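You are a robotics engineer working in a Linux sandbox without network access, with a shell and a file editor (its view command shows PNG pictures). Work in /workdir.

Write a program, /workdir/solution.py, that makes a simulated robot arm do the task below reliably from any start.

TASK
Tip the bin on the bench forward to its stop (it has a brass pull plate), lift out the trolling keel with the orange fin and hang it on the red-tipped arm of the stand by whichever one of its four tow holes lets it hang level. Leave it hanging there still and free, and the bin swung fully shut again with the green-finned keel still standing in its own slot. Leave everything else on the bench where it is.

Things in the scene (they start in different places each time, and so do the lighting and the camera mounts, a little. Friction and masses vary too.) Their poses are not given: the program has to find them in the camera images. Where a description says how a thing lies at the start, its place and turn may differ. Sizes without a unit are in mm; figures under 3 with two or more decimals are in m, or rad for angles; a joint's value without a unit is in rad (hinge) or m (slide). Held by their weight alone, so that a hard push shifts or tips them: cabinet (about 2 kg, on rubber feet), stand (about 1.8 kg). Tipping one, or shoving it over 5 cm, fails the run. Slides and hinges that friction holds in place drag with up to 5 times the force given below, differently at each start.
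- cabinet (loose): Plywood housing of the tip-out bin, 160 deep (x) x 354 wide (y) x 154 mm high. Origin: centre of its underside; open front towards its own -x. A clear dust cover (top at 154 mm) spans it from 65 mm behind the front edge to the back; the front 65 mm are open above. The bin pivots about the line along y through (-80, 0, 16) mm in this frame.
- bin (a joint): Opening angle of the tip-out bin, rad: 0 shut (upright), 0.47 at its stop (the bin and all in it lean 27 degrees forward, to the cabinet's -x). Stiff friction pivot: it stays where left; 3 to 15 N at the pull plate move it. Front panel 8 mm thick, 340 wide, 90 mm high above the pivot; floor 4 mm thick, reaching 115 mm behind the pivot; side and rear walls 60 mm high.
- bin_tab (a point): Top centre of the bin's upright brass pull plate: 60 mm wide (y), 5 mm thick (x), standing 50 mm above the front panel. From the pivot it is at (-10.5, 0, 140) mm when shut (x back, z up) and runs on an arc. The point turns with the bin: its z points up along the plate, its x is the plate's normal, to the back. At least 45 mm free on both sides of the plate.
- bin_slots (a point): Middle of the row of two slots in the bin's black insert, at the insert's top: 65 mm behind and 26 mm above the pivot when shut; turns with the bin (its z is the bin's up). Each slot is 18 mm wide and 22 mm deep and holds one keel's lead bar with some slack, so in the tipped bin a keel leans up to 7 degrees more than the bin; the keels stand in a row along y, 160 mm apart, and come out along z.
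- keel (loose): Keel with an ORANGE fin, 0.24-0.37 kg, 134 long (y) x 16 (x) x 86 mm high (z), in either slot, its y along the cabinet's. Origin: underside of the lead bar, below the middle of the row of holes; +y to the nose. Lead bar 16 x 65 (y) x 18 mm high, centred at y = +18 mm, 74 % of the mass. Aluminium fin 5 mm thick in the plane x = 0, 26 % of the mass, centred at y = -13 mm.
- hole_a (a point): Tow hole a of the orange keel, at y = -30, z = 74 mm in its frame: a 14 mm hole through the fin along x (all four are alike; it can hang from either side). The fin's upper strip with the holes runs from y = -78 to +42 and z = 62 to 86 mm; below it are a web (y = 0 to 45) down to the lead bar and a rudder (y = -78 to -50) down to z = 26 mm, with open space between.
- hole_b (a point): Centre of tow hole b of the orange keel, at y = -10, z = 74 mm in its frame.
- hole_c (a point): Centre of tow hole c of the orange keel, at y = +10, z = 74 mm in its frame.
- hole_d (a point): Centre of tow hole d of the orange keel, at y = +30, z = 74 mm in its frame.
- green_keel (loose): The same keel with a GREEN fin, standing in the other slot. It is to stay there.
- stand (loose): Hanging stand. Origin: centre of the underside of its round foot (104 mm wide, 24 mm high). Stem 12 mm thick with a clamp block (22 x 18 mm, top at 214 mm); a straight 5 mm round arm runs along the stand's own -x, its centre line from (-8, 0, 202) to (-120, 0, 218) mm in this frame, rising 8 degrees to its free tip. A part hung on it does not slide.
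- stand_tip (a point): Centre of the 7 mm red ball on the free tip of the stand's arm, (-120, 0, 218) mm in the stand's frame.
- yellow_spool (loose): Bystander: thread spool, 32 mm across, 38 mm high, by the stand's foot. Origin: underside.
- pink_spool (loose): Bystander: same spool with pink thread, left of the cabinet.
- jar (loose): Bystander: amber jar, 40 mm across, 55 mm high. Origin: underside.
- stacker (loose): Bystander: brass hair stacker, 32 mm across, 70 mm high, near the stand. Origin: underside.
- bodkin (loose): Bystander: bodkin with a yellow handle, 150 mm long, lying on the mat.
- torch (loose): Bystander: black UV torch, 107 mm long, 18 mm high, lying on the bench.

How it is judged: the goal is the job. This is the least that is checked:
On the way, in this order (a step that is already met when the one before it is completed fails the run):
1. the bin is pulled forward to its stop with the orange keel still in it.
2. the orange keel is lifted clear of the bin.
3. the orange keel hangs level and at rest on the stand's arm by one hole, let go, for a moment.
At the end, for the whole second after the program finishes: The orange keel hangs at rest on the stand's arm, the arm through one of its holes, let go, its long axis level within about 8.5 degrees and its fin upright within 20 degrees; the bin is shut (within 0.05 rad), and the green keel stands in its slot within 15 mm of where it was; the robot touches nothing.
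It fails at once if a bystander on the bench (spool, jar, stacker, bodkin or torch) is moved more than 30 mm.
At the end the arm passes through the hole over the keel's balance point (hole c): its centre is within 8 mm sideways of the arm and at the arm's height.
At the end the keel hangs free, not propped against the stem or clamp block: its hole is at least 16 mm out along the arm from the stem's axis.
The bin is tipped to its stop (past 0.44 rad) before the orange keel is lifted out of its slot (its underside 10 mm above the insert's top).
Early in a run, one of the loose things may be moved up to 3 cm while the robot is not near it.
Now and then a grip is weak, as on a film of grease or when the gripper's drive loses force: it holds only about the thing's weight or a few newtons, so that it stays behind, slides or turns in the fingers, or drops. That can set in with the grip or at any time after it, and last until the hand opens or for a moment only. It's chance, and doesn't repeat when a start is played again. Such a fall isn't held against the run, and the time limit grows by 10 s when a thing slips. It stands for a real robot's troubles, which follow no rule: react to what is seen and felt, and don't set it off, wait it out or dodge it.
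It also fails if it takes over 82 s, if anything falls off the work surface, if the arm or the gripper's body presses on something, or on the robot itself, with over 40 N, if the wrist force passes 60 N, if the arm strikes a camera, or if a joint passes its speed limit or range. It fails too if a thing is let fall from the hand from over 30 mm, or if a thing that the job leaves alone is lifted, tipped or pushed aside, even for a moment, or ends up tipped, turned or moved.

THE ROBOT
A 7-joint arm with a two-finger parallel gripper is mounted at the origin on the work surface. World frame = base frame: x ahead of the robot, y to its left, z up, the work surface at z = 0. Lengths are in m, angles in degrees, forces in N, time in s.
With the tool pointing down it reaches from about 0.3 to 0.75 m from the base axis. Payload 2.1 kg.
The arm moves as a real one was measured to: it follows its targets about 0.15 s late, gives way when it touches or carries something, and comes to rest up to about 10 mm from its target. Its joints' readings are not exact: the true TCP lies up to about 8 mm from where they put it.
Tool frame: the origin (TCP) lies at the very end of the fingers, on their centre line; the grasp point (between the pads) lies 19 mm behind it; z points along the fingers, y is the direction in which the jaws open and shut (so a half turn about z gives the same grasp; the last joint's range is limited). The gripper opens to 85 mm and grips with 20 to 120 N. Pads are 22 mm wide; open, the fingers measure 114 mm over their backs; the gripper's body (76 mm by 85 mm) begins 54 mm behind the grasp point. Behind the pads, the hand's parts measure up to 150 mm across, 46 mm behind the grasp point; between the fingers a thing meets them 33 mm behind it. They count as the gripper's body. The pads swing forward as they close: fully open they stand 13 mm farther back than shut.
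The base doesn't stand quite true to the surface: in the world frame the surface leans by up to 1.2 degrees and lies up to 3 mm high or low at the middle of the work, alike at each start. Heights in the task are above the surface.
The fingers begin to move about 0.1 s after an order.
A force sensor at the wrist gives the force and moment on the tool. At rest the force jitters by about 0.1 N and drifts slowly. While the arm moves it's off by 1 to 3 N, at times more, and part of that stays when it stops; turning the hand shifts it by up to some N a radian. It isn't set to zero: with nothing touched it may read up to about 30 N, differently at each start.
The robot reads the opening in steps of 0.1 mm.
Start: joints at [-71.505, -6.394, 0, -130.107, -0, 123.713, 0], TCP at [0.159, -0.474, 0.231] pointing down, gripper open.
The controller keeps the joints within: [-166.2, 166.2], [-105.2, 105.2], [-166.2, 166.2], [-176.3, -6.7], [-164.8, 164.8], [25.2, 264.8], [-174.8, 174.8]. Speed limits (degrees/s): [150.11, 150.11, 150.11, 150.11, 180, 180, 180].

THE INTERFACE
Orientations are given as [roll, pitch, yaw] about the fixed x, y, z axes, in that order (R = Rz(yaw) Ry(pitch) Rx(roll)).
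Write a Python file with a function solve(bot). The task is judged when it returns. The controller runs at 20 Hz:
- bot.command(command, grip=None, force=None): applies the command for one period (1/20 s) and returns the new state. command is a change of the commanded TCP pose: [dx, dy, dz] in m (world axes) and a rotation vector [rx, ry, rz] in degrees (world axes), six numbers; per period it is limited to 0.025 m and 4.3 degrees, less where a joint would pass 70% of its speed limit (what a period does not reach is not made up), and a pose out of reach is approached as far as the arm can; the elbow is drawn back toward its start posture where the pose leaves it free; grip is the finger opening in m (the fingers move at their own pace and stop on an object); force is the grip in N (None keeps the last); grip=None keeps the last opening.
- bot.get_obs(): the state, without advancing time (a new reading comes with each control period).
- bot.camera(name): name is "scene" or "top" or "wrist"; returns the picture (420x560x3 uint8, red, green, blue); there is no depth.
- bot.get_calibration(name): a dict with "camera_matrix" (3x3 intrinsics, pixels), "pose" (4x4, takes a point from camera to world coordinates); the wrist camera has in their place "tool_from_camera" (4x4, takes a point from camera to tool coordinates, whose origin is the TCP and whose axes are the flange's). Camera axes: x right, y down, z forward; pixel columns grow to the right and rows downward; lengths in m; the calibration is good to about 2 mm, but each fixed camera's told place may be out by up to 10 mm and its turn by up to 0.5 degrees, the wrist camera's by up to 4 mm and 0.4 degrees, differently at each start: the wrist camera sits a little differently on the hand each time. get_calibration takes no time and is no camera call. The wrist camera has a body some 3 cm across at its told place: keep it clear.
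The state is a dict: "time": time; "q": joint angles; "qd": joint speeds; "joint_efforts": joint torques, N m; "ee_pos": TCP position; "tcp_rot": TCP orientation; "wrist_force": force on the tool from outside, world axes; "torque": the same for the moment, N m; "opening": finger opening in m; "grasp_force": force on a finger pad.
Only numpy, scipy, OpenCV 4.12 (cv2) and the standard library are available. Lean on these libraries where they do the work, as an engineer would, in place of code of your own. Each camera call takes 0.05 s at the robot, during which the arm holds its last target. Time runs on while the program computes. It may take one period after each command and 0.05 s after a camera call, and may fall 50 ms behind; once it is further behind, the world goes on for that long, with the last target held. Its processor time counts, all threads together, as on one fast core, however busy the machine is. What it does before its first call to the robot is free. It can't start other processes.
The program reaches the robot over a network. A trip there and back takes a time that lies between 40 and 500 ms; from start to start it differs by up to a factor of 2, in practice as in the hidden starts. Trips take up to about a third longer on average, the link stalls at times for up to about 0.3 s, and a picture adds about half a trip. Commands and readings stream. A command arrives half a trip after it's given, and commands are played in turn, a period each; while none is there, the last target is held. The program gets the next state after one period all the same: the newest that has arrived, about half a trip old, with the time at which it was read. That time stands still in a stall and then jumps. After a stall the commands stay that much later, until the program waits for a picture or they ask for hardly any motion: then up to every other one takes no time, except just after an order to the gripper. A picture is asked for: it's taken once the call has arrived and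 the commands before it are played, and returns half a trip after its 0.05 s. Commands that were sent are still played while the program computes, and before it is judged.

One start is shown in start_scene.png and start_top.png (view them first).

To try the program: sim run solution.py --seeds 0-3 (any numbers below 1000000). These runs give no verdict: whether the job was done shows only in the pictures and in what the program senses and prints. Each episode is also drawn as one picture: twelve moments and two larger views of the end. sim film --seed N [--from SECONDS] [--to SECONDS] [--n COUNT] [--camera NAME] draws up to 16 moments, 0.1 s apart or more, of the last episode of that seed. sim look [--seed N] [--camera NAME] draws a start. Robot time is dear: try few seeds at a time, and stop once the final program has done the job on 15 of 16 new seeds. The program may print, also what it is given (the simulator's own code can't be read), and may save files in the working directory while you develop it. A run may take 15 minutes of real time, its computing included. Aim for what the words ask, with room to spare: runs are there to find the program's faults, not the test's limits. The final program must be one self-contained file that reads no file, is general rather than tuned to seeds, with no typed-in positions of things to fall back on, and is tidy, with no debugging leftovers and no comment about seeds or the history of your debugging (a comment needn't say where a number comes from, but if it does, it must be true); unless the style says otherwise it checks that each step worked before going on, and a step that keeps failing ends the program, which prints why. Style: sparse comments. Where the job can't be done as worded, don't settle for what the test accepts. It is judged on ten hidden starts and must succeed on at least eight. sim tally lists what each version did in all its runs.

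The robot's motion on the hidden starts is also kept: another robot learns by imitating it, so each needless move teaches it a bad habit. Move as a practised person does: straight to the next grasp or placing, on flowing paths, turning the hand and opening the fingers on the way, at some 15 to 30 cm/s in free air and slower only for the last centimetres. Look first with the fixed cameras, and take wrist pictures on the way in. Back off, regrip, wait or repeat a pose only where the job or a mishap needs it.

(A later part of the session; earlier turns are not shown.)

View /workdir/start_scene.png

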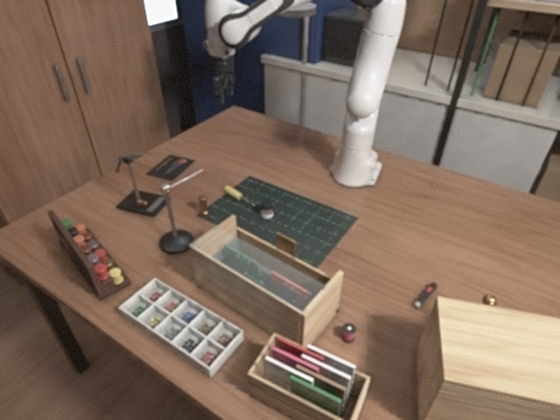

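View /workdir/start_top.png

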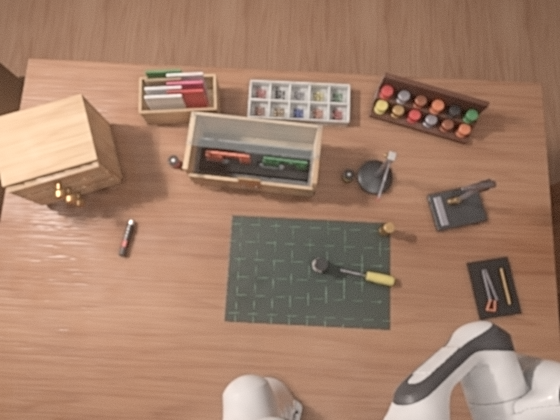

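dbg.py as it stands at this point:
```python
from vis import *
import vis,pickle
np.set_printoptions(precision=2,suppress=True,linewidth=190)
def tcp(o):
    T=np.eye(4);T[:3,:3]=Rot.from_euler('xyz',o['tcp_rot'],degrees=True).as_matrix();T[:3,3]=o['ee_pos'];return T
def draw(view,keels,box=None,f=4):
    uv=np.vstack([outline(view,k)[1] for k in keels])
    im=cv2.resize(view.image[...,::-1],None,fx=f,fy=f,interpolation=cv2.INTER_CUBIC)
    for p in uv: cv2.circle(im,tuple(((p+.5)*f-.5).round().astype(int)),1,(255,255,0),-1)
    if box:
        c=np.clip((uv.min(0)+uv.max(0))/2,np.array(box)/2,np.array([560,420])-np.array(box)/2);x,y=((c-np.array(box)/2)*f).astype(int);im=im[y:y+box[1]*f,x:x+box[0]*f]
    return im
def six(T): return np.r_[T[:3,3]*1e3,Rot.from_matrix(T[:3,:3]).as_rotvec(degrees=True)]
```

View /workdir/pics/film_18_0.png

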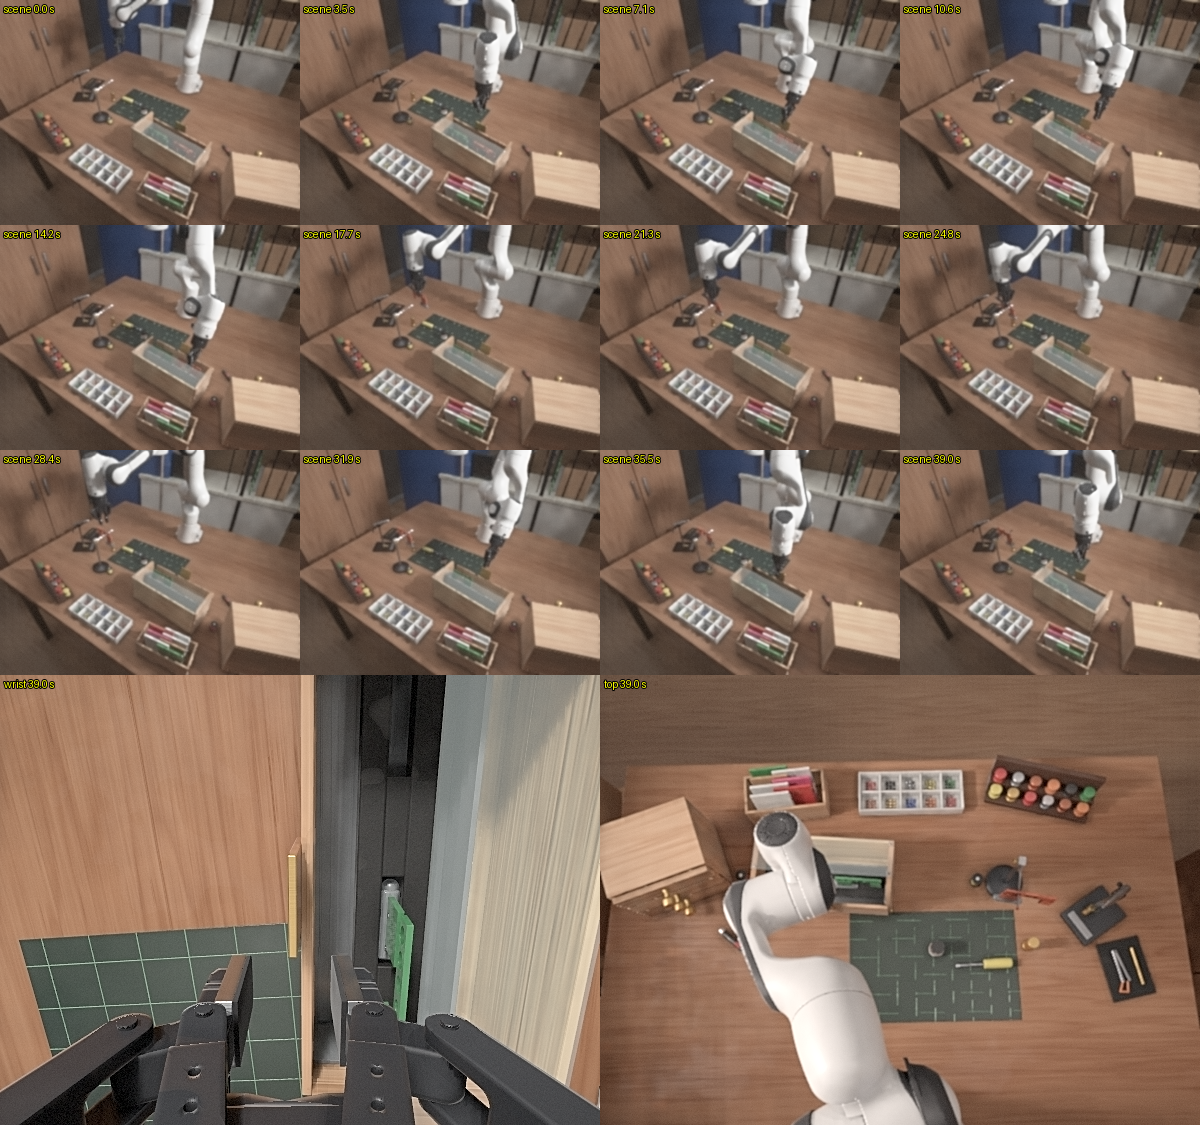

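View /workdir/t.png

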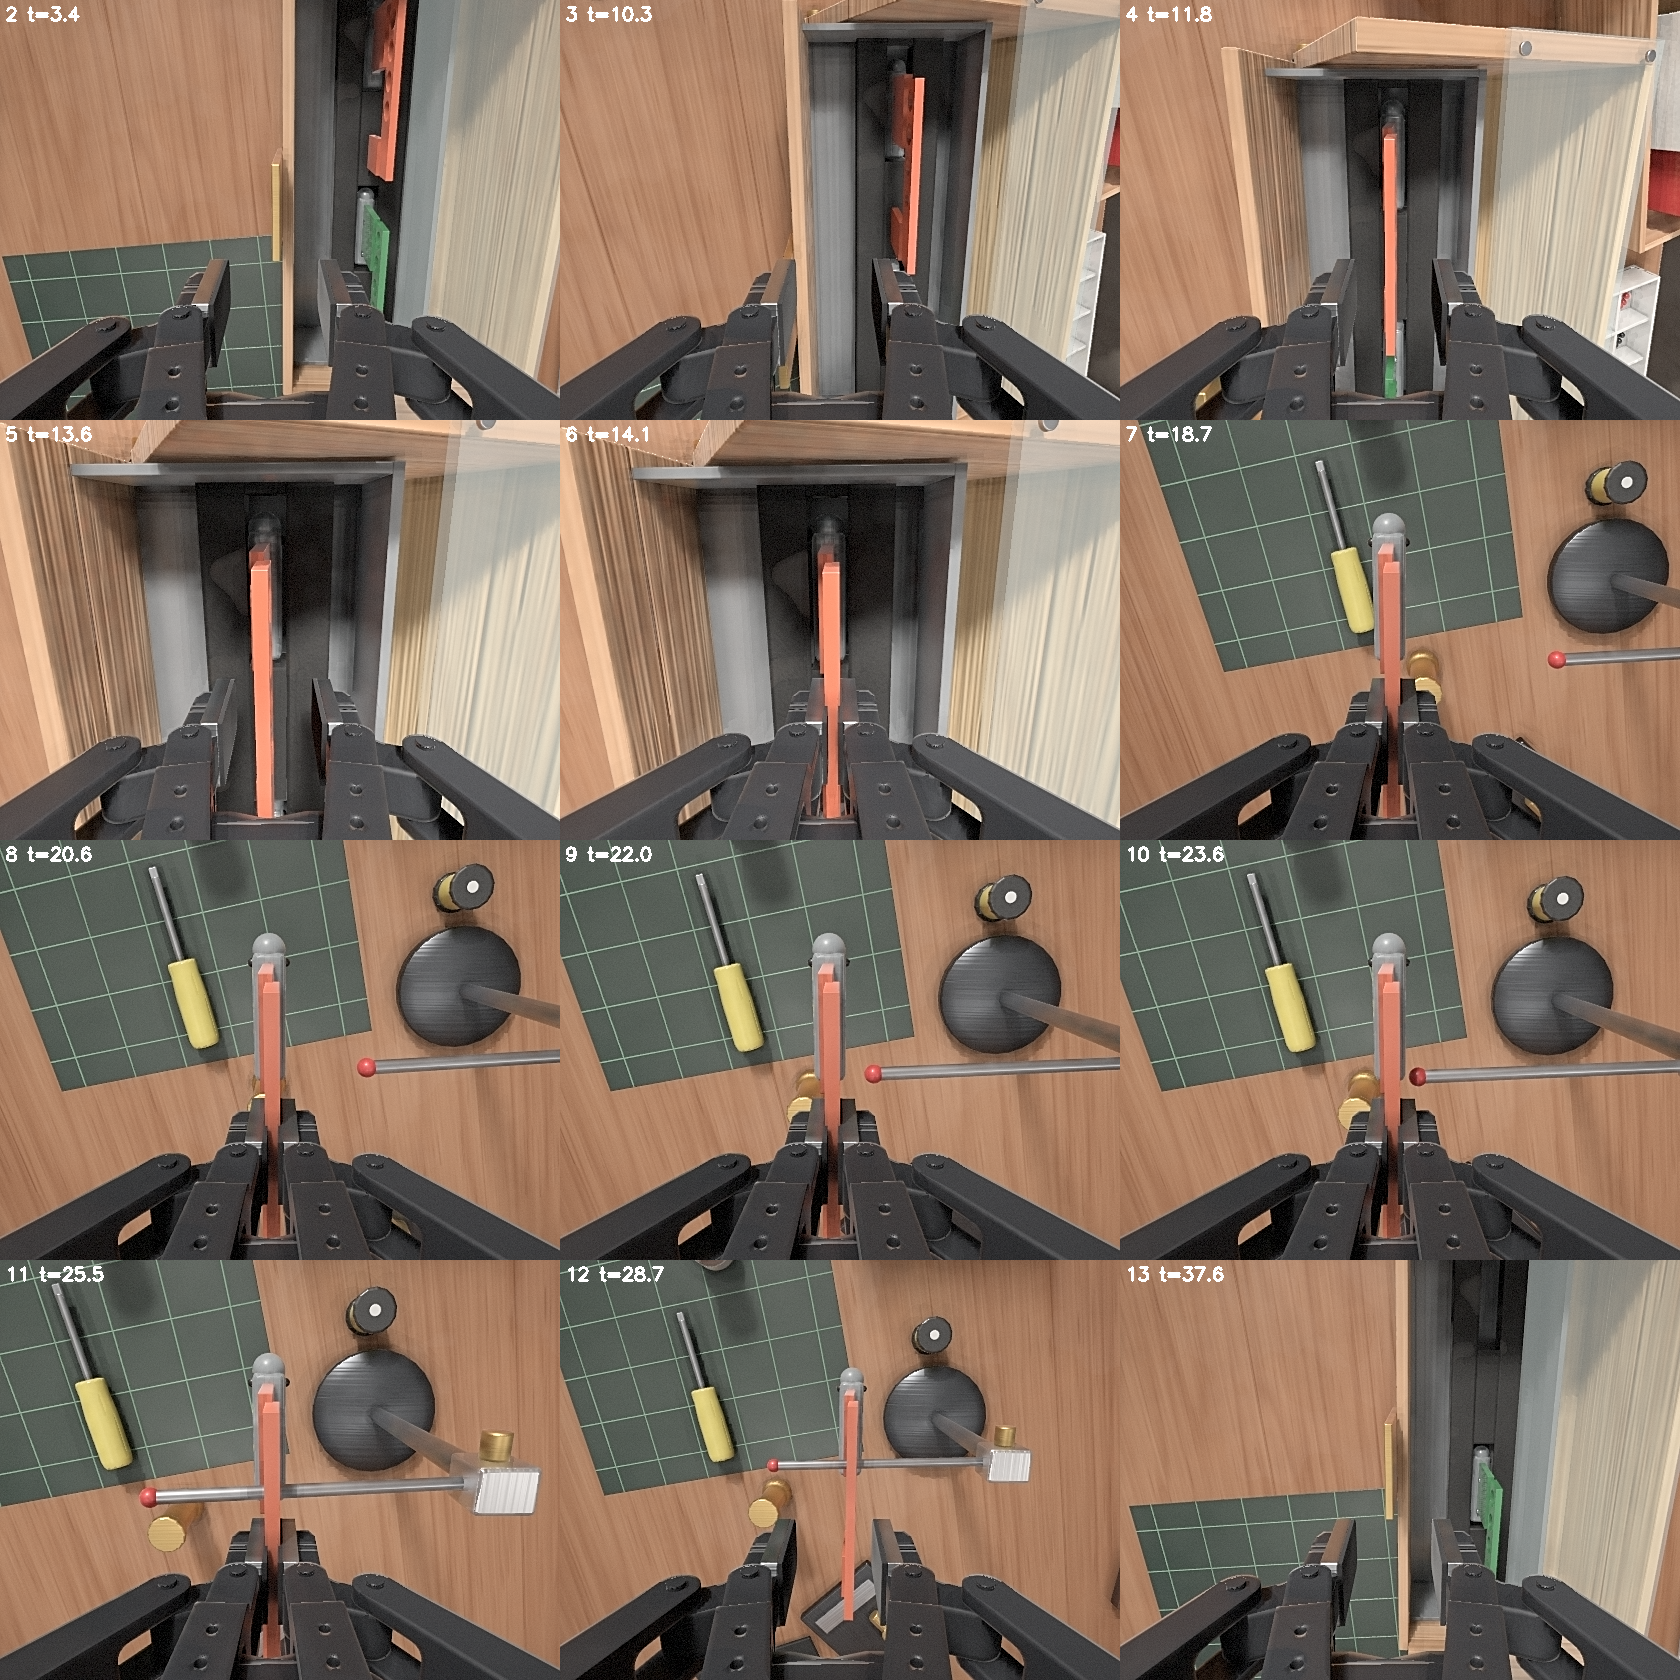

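```bash
cd /workdir; sim film --seed 0 --from 5 --to 9.5 --n 12 --camera wrist; cat > lg.py <<'E'
import sys
from dbg import *
np.set_printoptions(precision=1,suppress=True,linewidth=200)
d=pickle.load(open(f'data/r{sys.argv[1]}.pkl','rb'));a,b=map(float,sys.argv[2:4]);k=int(sys.argv[4]) if len(sys.argv)>4 else 1
C=tcp(d['pics'][0][2]);f0=d['pics'][2][2]['wrist_force']
for i,(c,g,o) in enumerate(d['log']):
    C[:3,3]+=c[:3];C[:3,:3]=Rot.from_rotvec(c[3:],degrees=True).as_matrix()@C[:3,:3];T=tcp(o)
    if a<=o['time']<=b and i%k==0: print(f"{o['time']:.2f}",T[:3,3]*1e3,'cmd-',(C-T)[:3,3]*1e3,Rot.from_matrix(C[:3,:3]@T[:3,:3].T).as_rotvec(degrees=True),'F',o['wrist_force']-f0,'qd',o['qd'],round(o['opening']*1e3,1),round(o['grasp_force']))
E
python3 lg.py 0 4.6 9.4 2; python3 lg.py 0 32 36.6 2
```

```text
picture: /workdir/pics/part_0_0.png
4.63 [515.9 181.7 133.6] cmd- [10.7  4.2  3.6] [ 0.1 -2.8 -0.5] F [ 0.  -0.2  0.1] qd [ 9.5  0.1 -8.8  0.4 -0.   6.7  0.2] 35.0 0
4.73 [518.6 183.5 134. ] cmd- [10.   3.5  4.3] [ 0.2 -2.6 -0.6] F [ 0.1 -0.2  0.1] qd [ 9.1  0.1 -8.3  0.   0.1  6.5  0.2] 35.0 0
4.83 [521.3 184.8 134.5] cmd- [8.6 2.8 4.6] [ 0.3 -2.2 -0.7] F [-0.1 -0.  -0.3] qd [ 8.5 -0.  -8.3  0.6 -0.1  5.2  0. ] 35.0 0
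4.93 [523.7 185.4 135.1] cmd- [6.7 2.6 4.7] [ 0.4 -1.8 -0.7] F [ 0.2  0.4 -0.1] qd [ 7.8 -0.  -8.1  0.9  0.   3.4  0.1] 35.0 0
5.03 [525.5 185.4 135.5] cmd- [4.8 2.8 4.7] [ 0.6 -1.5 -0.7] F [-0.  -0.  -0.3] qd [ 7.4 -0.  -7.9  0.8  0.   1.8 -0.1] 35.0 0
5.13 [526.8 185.  135.7] cmd- [3.5 3.2 4.4] [ 0.7 -1.3 -0.7] F [-0.4 -0.2 -0.5] qd [ 6.9  0.  -7.3  0.6  0.1  0.6 -0.1] 35.0 0
5.23 [527.3 184.5 135.7] cmd- [2.9 3.6 4.5] [ 0.8 -1.3 -0.7] F [-0.  -0.2 -0.1] qd [ 7.  -0.  -7.1  0.5  0.1  0.  -0. ] 27.9 0
5.33 [523.4 184.8 136. ] cmd- [6.9 3.3 4.1] [ 1.  -1.8 -0.6] F [-12.5  -1.3   2.4] qd [ 8.1 -5.7 -5.1 -6.3  4.2 -6.7  0. ] 13.0 6
5.43 [519.2 185.  136.1] cmd- [11.1  3.   4.1] [ 1.1 -2.  -0.6] F [-8.5  1.5  0.5] qd [ 7.7 -0.7 -8.4 -1.   1.5  1.5 -0. ] 4.3 41
5.53 [519.1 185.1 136. ] cmd- [6.2 0.5 9. ] [-0.2 -2.  -0.6] F [-9.4 -0.5  3.2] qd [ 6.7 -0.4 -6.5  0.   0.5  0.1  0.1] 4.3 42
5.63 [519.1 185.1 136. ] cmd- [ 9.7  2.4 10.6] [ 0.4 -3.1 -0.6] F [-7.5 -0.9 -1.1] qd [ 7.4 -0.5 -6.9 -0.1 -0.5  0.2 -0. ] 4.3 41
5.73 [519.2 185.1 136.2] cmd- [ 8.4  2.8 10.3] [ 0.6 -3.9 -0.6] F [-5.5 -1.4 -3.4] qd [ 7.9 -0.7 -7.6  0.   0.   0.5  0. ] 4.3 40
5.83 [519.5 185.1 136.5] cmd- [5.7 3.2 9.5] [ 0.6 -4.9 -0.7] F [-5.5 -1.6 -3.9] qd [ 6.7 -2.3 -6.5 -4.1  0.   5.9  0.3] 4.3 39
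5.93 [519.2 185.3 136.1] cmd- [2.6 3.4 9.2] [ 0.4 -5.9 -0.6] F [-2.5 -1.6 -5.2] qd [ 6.6 -5.1 -6.8 -9.6 -0.  13.9  1.9] 4.3 39
6.03 [519.2 185.5 136. ] cmd- [-1.4  3.4  8.4] [-0.  -6.9 -0.6] F [ 0.1 -2.6 -2. ] qd [  6.9  -7.2  -6.7 -12.9  -2.4  18.9   4. ] 4.3 40
6.13 [519.4 185.8 136.1] cmd- [-6.3  3.7  7.3] [-0.2 -7.4 -0.5] F [ 3.4 -2.9 -1.1] qd [  8.   -8.7  -6.2 -16.7 -12.4  24.7  13.2] 4.3 52
6.23 [517.8 186.1 135.9] cmd- [-9.9  4.1  6.1] [-0.1 -7.9 -0.4] F [ 2.  -3.2  1.9] qd [  9.2 -12.1  -5.2 -22.  -17.6  24.5  20.2] 4.3 62
6.33 [513.4 186.6 135.3] cmd- [-10.7   4.3   5. ] [ 0.1 -8.2 -0.3] F [ 1.6 -3.3  2.8] qd [  9.7 -14.2  -5.1 -27.  -25.9  30.7  28.8] 4.3 61
6.43 [508.4 187.3 134.4] cmd- [-11.    4.5   4. ] [ 0.4 -8.3 -0.2] F [ 1.1 -2.6  2.8] qd [  9.3 -14.2  -5.3 -28.9 -35.2  33.8  37.4] 4.3 61
6.53 [503.1 187.9 133.1] cmd- [-10.9   4.7   3.1] [ 0.7 -8.  -0.1] F [ 0.1 -2.7  4. ] qd [  7.8 -12.9  -5.2 -28.2 -47.   34.4  47.7] 4.3 62
6.63 [497.8 188.6 131.6] cmd- [-10.5   4.8   2.3] [ 1.  -7.5  0. ] F [-0.1 -1.9  4.6] qd [  5.3 -10.8  -4.9 -25.6 -60.5  32.4  58.9] 4.3 63
6.73 [492.4 189.2 129.8] cmd- [-9.9  5.2  1.7] [ 1.2 -6.8  0.1] F [-1.  -2.2  5.3] qd [  2.3  -8.5  -4.4 -21.7 -73.3  28.7  69.8] 4.3 64
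6.83 [487.2 190.  127.8] cmd- [-8.6  4.7  1.4] [ 1.3 -5.9  0.1] F [-0.8 -2.6  5.7] qd [ -0.1  -5.9  -3.9 -16.6 -82.   23.2  76.7] 4.3 64
6.93 [482.  190.5 125.4] cmd- [-6.2  2.3  1.4] [ 1.4 -5.  -0.2] F [-1.  -2.7  5.6] qd [ -0.   -3.5  -4.1 -11.1 -82.7  16.1  77.9] 4.3 61
7.03 [477.6 191.  123.2] cmd- [-4.7  1.9  1.6] [ 1.4 -4.1 -0.1] F [-0.4 -3.1  3.7] qd [-27.2  -1.8  23.8  -6.3 -62.7  10.4  61.1] 4.3 57
7.13 [475.7 191.2 122.2] cmd- [-5.1  1.9  0.9] [ 1.  -3.8  0. ] F [ 1.2 -2.5  0.4] qd [-74.9  -0.6  72.4  -1.5 -16.4   5.8  16.6] 4.3 55
7.23 [475.7 191.2 122.1] cmd- [-6.8  1.7 -0.8] [ 0.6 -3.9  0.1] F [ 2.7 -2.8 -2.5] qd [-95.8  -0.7  94.4  -1.    0.2   4.3   0. ] 4.3 56
7.33 [475.6 191.2 122. ] cmd- [-8.4  1.3 -2.5] [ 0.2 -4.   0.2] F [ 4.1 -3.4 -4.6] qd [-102.8   -1.3  101.5   -1.2    0.1    4.6    0. ] 4.3 57
7.43 [475.4 191.3 121.7] cmd- [-10.1   0.8  -4.3] [-0.3 -4.2  0.2] F [ 6.1 -3.2 -6.8] qd [-102.2   -2.2  100.9   -1.8    0.1    5.5    0. ] 4.3 57
7.53 [474.6 191.5 121.2] cmd- [-11.4   0.1  -6. ] [-0.8 -4.5  0. ] F [ 7.8 -2.7 -8.5] qd [-91.1  -4.4  90.1  -3.3  -0.    8.2   0.1] 4.3 54
7.63 [472.8 192.1 120.5] cmd- [-11.4  -1.   -7.5] [-1.4 -4.3 -0.3] F [ 8.3 -1.9 -8.8] qd [-69.8  -8.6  70.3  -5.3   2.   10.2   0. ] 4.3 53
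7.73 [470.  192.4 119.3] cmd- [-9.9 -2.  -8.2] [-1.7 -4.1 -0.6] F [ 8.8 -0.2 -7.5] qd [-41.5 -11.5  44.4  -5.5   5.    7.6   0.2] 4.3 47
7.83 [467.7 192.4 118.4] cmd- [-8.  -2.6 -8.7] [-1.6 -3.9 -0.8] F [ 9.3  0.2 -6.6] qd [-22.4 -11.2  26.3  -3.5   5.4   4.    1.9] 4.3 44
7.93 [466.3 192.3 118. ] cmd- [-6.5 -3.1 -9.3] [-1.5 -3.6 -0.8] F [ 9.3  0.9 -6.3] qd [-15.1  -9.   18.5  -2.1   5.1   2.5   1.6] 4.3 44
8.03 [465.7 192.2 117.6] cmd- [-5.4 -3.6 -9.9] [-1.3 -3.4 -0.7] F [ 8.1  0.3 -4.9] qd [-13.2  -6.4  15.3  -0.9   4.8   2.5  -0. ] 4.3 44
8.13 [465.8 192.2 117.5] cmd- [ -4.8  -4.2 -10.6] [-1.2 -3.2 -0.7] F [-1.4 -2.3  7.4] qd [-11.8  -5.9  12.9  -1.    4.1   3.9   0.1] 4.3 47
8.23 [465.8 192.2 117.3] cmd- [ -4.5  -4.4 -10.8] [-1.2 -3.  -0.6] F [-10.1  -4.5  18.5] qd [-10.2  -7.   11.4  -1.2   4.3   4.8  -0. ] 4.3 51
8.33 [465.8 192.2 117.2] cmd- [ -4.5  -4.4 -10.8] [-1.1 -2.8 -0.6] F [-6.5 -4.6 14.5] qd [-8.  -7.4  9.1 -1.2  4.3  0.7  0.1] 4.8 32
8.43 [464.9 190.3 115.7] cmd- [-3.6 -2.6 -9.4] [-0.6 -2.8 -0.4] F [-0.3 -0.3  0.5] qd [-6.3 -4.6  8.  -2.1  3.7 -0.1 -0. ] 18.8 0
8.53 [463.8 189.2 114.5] cmd- [-2.6 -1.5 -8.2] [-0.4 -2.8 -0.1] F [0.  0.2 0.1] qd [-2.5 -3.   3.9 -1.   4.5  0.   0.1] 29.9 0
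8.63 [463.7 188.9 114.2] cmd- [-1.8 -0.2 -6.2] [-0.2 -2.7  0.3] F [ 0.2 -0.2  0.1] qd [-1.1 -2.2  1.9 -0.3  4.8  0.5  0. ] 30.1 0
8.73 [463.9 188.8 114.4] cmd- [-2.6  1.   4.1] [-0.4 -2.2  1. ] F [0.  0.3 0.4] qd [ 0.1 -1.7 -0.1 -0.3  5.9  1.2 -3.9] 30.1 0
8.83 [465.3 188.6 116.2] cmd- [-9.3  0.5 16.7] [-0.4 -1.7  0.7] F [-0.4  0.2 -1.2] qd [ 29.    0.2 -30.   -0.1  16.6   0.1 -19.8] 30.1 0
8.93 [468.2 189.4 123.4] cmd- [-17.5   6.4  25.1] [-0.4 -1.2  0.8] F [-0.6 -0.2  0.3] qd [ 74.    0.1 -72.7  -4.3  41.4  -0.1 -41.6] 30.1 0
9.03 [468.2 192.1 131.5] cmd- [-17.6  16.5  28.8] [-1.  -1.2  0.8] F [ 0.3 -1.5  1.1] qd [ 95.2  -2.1 -85.5  -7.2  67.   -5.9 -60.7] 30.1 0
9.13 [465.9 200.  140.8] cmd- [-11.1  25.1  25. ] [-1.3 -1.7 -0.2] F [ 1.  -1.6  0.8] qd [ 87.9  -7.  -66.1   0.8  63.2 -15.5 -48.1] 30.1 0
9.23 [464.  214.6 152.2] cmd- [-3.7 23.4 18.3] [-1.7 -1.6 -1.1] F [-0.2 -0.7  0.2] qd [ 48.8  -7.5 -23.   11.6  24.7 -22.2  -4.7] 30.1 0
9.33 [464.2 231.6 163.1] cmd- [-0.8 16.8 10.7] [-1.5 -1.2 -1.2] F [-0.2  0.7  0.2] qd [ 20.    0.1   0.1  19.8  -0.7 -26.3  10. ] 30.1 0
32.00 [453.6 188.9 133. ] cmd- [ 18.   11.2 -26.6] [ 2.6 -1.8 -0.1] F [-0.2 -0.2 -0.2] qd [-102.7   12.4   91.7   12.6  -30.    20.1   26.5] 30.1 0
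32.10 [460.2 190.4 122.3] cmd- [ 15.   10.4 -15.6] [ 2.9 -1.7  0. ] F [ 0.   0.2 -0.3] qd [-85.1   3.2  78.4  10.9 -12.5  14.9  12.9] 30.1 0
32.20 [465.6 191.4 115.8] cmd- [11.9  9.5 -8.8] [ 3.1 -1.5  0.1] F [ 0.1 -0.  -0.1] qd [-54.2  -0.1  50.9   7.5  -0.8   9.3   2.5] 30.1 0
32.30 [469.9 192.5 112.1] cmd- [ 8.5  8.2 -4.3] [ 3.2 -1.3  0.2] F [ 0.2  0.  -0.3] qd [-38.1  -0.1  34.5   7.   -0.    5.3  -0. ] 30.1 0
32.40 [475.  192.8 111.1] cmd- [ 3.2  7.3 -1.7] [ 3.3 -1.   0.4] F [-0.   0.3  0.4] qd [-27.2   1.2  22.6   7.    0.1   2.3  -0. ] 30.1 0
32.50 [479.6 192.8 111.2] cmd- [-3.1  6.5 -0.2] [ 3.1 -0.7  0.7] F [0.3 0.7 0.7] qd [-18.9   3.5  14.6   5.    0.    1.   -0.1] 30.1 0
32.60 [482.2 192.8 111.5] cmd- [-8.6  5.8  1. ] [ 2.7 -0.6  1.2] F [ 0.1 -0.3  0.5] qd [-9.2  5.1  5.7  2.3  0.   0.2 -0.5] 30.1 0
32.70 [482.5 193.1 111.7] cmd- [-10.5   5.2   1.7] [ 2.2 -0.7  1.4] F [-0.8 -1.2 -1.1] qd [-1.8  6.  -0.1  0.2  0.3 -0.  -2.8] 30.1 1
32.80 [482.4 193.4 112.2] cmd- [-10.4   4.8   1.2] [ 1.8 -0.9  1.2] F [-1.   0.3 -2.9] qd [ 2.1  6.2 -4.5 -1.1  0.1  0.  -4.2] 30.1 1
32.90 [481.7 193.4 113.5] cmd- [-9.6  4.7 -0.1] [ 1.4 -1.1  1. ] F [-0.5  0.1 -2.5] qd [ 17.3   6.5 -19.4  -3.1   0.1  -0.   -5.1] 30.1 1
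33.00 [479.6 193.7 115.1] cmd- [-11.9   0.6  -2.8] [-0.  -0.5  1. ] F [-2.3  0.4 -5.7] qd [ 18.2   6.8 -16.9  -6.8  -0.2   0.1  -3.6] 25.3 3
33.10 [473.2 194.6 112.1] cmd- [-8.8 -5.6 -1.3] [-1.8  0.2  1.2] F [-5.3  0.4 -3.4] qd [ 8.6  4.6 -6.2 -5.7 -0.1  0.2 -0.9] 10.5 3
33.20 [471.4 194.6 111.3] cmd- [-5.  -8.2  1.9] [-2.1  0.9  0.7] F [  4.    2.5 -12.4] qd [ 2.   1.8 -2.7 -0.8  0.2 -0.3 -5.5] 4.5 39
33.30 [470.3 193.4 111.2] cmd- [-0.8 -9.5  4.8] [-2.   2.   0.2] F [  4.2   3.5 -11. ] qd [ 14.3   1.7 -14.4  -1.    0.   -7.8  -5.6] 4.5 38
33.40 [468.3 191.  111.2] cmd- [ 4.4 -7.7  7.3] [-1.3  3.2 -0.1] F [  4.8   2.8 -12.3] qd [ 18.7   3.4 -19.1  -0.    0.1 -10.5  -6.7] 4.4 39
33.50 [467.9 188.9 112.6] cmd- [ 8.8 -6.1  8.5] [-0.9  4.9 -0.3] F [  2.1   4.  -10.6] qd [ 17.6   6.5 -19.9   3.4   1.6 -12.8  -8.4] 4.4 39
33.60 [469.2 187.8 115.1] cmd- [12.  -5.5  8.5] [-0.4  6.5 -0.3] F [-2.2  4.  -7.4] qd [ 16.6  12.2 -18.    9.4   2.7 -22.5  -9.8] 4.4 40
33.70 [471.5 187.3 118. ] cmd- [14.5 -5.6  7.8] [ 0.1  7.9 -0.3] F [-2.9  4.6 -7. ] qd [ 11.7  16.9 -14.5  14.9   2.4 -30.4 -11.6] 4.4 40
33.80 [474.7 186.7 120.9] cmd- [16.5 -5.6  7.1] [ 0.7  8.9 -0.3] F [-2.6  4.1 -6.7] qd [  4.3  22.3  -8.3  19.3   0.2 -36.2 -11.2] 4.4 40
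33.90 [478.5 186.1 124.1] cmd- [17.9 -5.6  5.9] [ 1.3  9.5 -0.5] F [-2.3  3.7 -7.4] qd [  4.3  28.4  -9.6  23.9  -5.6 -42.3  -9.4] 4.4 40
34.00 [483.2 185.3 128.4] cmd- [18.1 -5.2  3.1] [ 1.8 10.  -0.7] F [-3.9  3.4 -5.9] qd [ 19.5  34.4 -25.1  27.3  -8.4 -45.4  -8.5] 4.4 40
34.10 [488.3 184.6 132.3] cmd- [17.5 -4.9  0.2] [ 1.7  9.9 -0.6] F [-3.7  4.3 -5.9] qd [ 26.3  35.  -31.6  29.4   0.2 -43.9 -15.8] 4.4 40
34.19 [493.3 183.9 134.8] cmd- [16.8 -4.4 -1.7] [ 1.5  9.8 -0.6] F [-3.9  5.4 -6.9] qd [ 27.8  33.4 -31.5  30.3   0.1 -42.1 -13.8] 4.4 40
34.30 [498.8 183.1 136.2] cmd- [14.6 -1.3 -2.7] [0.7 8.7 0.6] F [-3.7  7.  -6.8] qd [ 28.1  30.3 -30.1  30.2   0.8 -39.3 -12. ] 4.4 41
34.40 [503.5 182.5 136.5] cmd- [13.6 -1.2 -2.8] [0.4 7.7 0.8] F [-3.2  6.6 -6.7] qd [ 28.3  26.3 -29.6  29.9   5.7 -36.1 -14.1] 4.4 40
34.50 [508.  181.9 136.2] cmd- [12.  -0.6 -2.7] [0.1 6.5 0.8] F [-2.3  6.9 -6.6] qd [ 27.8  22.4 -28.5  28.8   8.3 -32.8 -14.5] 4.4 40
34.60 [512.1 181.5 135.6] cmd- [10.2 -0.  -2.1] [0.  5.2 0.6] F [-2.5  4.  -6.7] qd [ 28.4  18.9 -27.1  26.8   3.6 -30.5 -12.5] 4.4 40
34.70 [515.4 181.1 134.4] cmd- [ 8.4  1.  -0.9] [0.2 3.7 0.3] F [-2.8  3.4 -7.2] qd [ 26.7  14.6 -26.1  23.3   6.7 -24.3  -9.2] 4.4 40
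34.80 [516.8 180.8 133.9] cmd- [ 7.9  2.2 -0. ] [0.4 1.6 0.2] F [-11.8   1.4   4.4] qd [ 21.7   6.  -19.6  20.7  10.6 -25.8  -9.8] 4.4 48
34.90 [520.6 180.2 138.4] cmd- [ 4.9  3.8 -4.3] [0.8 0.3 0.1] F [-8.6  1.1  2.5] qd [ 20.5   0.2 -20.3  16.7  12.3 -16.3 -10.7] 4.4 41
35.00 [522.2 180.  140.4] cmd- [ 3.2  5.3 -7.2] [ 0.9 -1.3 -0.1] F [-10.7  -0.4   4.9] qd [ 19.1   0.1 -19.3   9.2  11.2 -10.4  -9. ] 4.4 42
35.10 [522.2 180.1 140.7] cmd- [ 2.9  6.5 -8.7] [ 1.2 -2.9 -0.2] F [-13.8  -3.   10.2] qd [ 15.9  -0.2 -15.8   6.7   7.4  -8.   -5.1] 4.5 51
35.20 [522.5 180.1 141.1] cmd- [  2.2   7.8 -10.5] [ 1.5 -4.3 -0.3] F [-15.1  -3.8  11.9] qd [ 14.   -4.3 -15.1   1.8   8.4  -0.5  -5.3] 4.5 55
35.30 [522.3 180.  141.2] cmd- [  2.    9.2 -12. ] [ 1.8 -5.6 -0.3] F [-10.9  -2.9   8.3] qd [ 15.4  -4.3 -16.1  -0.1   6.8   0.5  -4. ] 4.5 54
35.40 [522.1 180.2 140.9] cmd- [  2.   10.4 -13.1] [ 2.2 -6.3 -0.4] F [-12.5  -4.8   9.7] qd [ 14.8  -5.5 -15.6  -1.8   6.8   3.2  -3.7] 4.5 57
35.50 [521.4 180.4 140.2] cmd- [  2.4  11.5 -13.7] [ 2.6 -5.9 -0.5] F [-13.3  -5.7  10.7] qd [ 13.5  -8.8 -14.9  -8.7   7.   11.1  -3.2] 4.5 56
35.60 [520.  180.6 138.4] cmd- [  3.8  12.5 -13. ] [ 2.8 -5.2 -0.5] F [-13.8  -6.1  10.2] qd [ 13.5 -10.8 -14.7 -13.3   5.9  16.6  -1.7] 4.5 56
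35.70 [518.2 180.9 136.3] cmd- [  5.5  12.3 -10.9] [ 2.8 -4.4 -0.4] F [-13.5  -6.    8.7] qd [ 13.8  -9.6 -14.9 -12.5   5.7  15.7  -1.8] 4.5 54
35.80 [517.  181.1 134.7] cmd- [ 6.8 12.2 -9.4] [ 2.7 -3.8 -0.4] F [-13.5  -5.9   8.6] qd [ 13.6  -6.2 -14.6  -6.5   6.7   8.7  -3.6] 4.5 54
35.90 [516.5 181.3 134.1] cmd- [ 8.5 13.1 -4.8] [ 2.9 -3.8 -0.6] F [-14.   -6.1   9.4] qd [ 12.9  -3.8 -13.8  -2.5   6.7   3.6  -4.3] 4.5 55
36.00 [516.7 182.9 131.2] cmd- [10.  13.6 12.3] [ 3.1 -4.  -0.9] F [-5.4 -1.4 -4.3] qd [ 14.9   2.5 -15.2  -3.9   8.4   8.6  -2.3] 16.5 3
36.10 [521.1 186.6 129.4] cmd- [ 6.1 10.3 31.9] [ 2.6 -3.4 -0.7] F [ 0.3  0.  -0.2] qd [ 12.8  -0.  -13.6   1.    4.7  12.6  -1.9] 29.7 0
36.20 [523.2 187.6 129.6] cmd- [ 4.4  9.6 53.4] [ 2.5 -3.5 -0.5] F [-7.5 -4.6  2.6] qd [  9.1  -2.3 -10.3   0.6   9.3  -0.3  -5.3] 30.1 4
36.30 [523.5 188.8 131.6] cmd- [ 4.4  8.7 73.3] [ 2.1 -3.9 -0.1] F [-6.3 -3.  -6.5] qd [ 7.4 -4.5 -8.2  1.5 16.7 -0.  -9.1] 30.1 3
36.40 [526.5 191.6 139.5] cmd- [ 1.5  6.2 82.9] [ 1.4 -3.7  0.2] F [-6.2 -0.6 -7.8] qd [  6.9 -12.2  -6.7   6.1  18.6  -5.4 -11.3] 30.1 3
36.50 [530.8 195.  157.6] cmd- [-3.1  2.9 75.3] [ 0.8 -3.2  0.4] F [-4.6 -0.4 -6.5] qd [  7.5 -21.   -6.   11.7  21.1 -20.3 -11.9] 30.1 3
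36.60 [536.8 198.1 184.9] cmd- [-10.2  -0.8  53.4] [ 0.2 -2.   0.6] F [ 0.9  1.5 -1.2] qd [  7.8 -26.8  -8.5  17.   16.4 -18.3  -9.8] 30.1 0
```

View /workdir/pics/part_0_0.png

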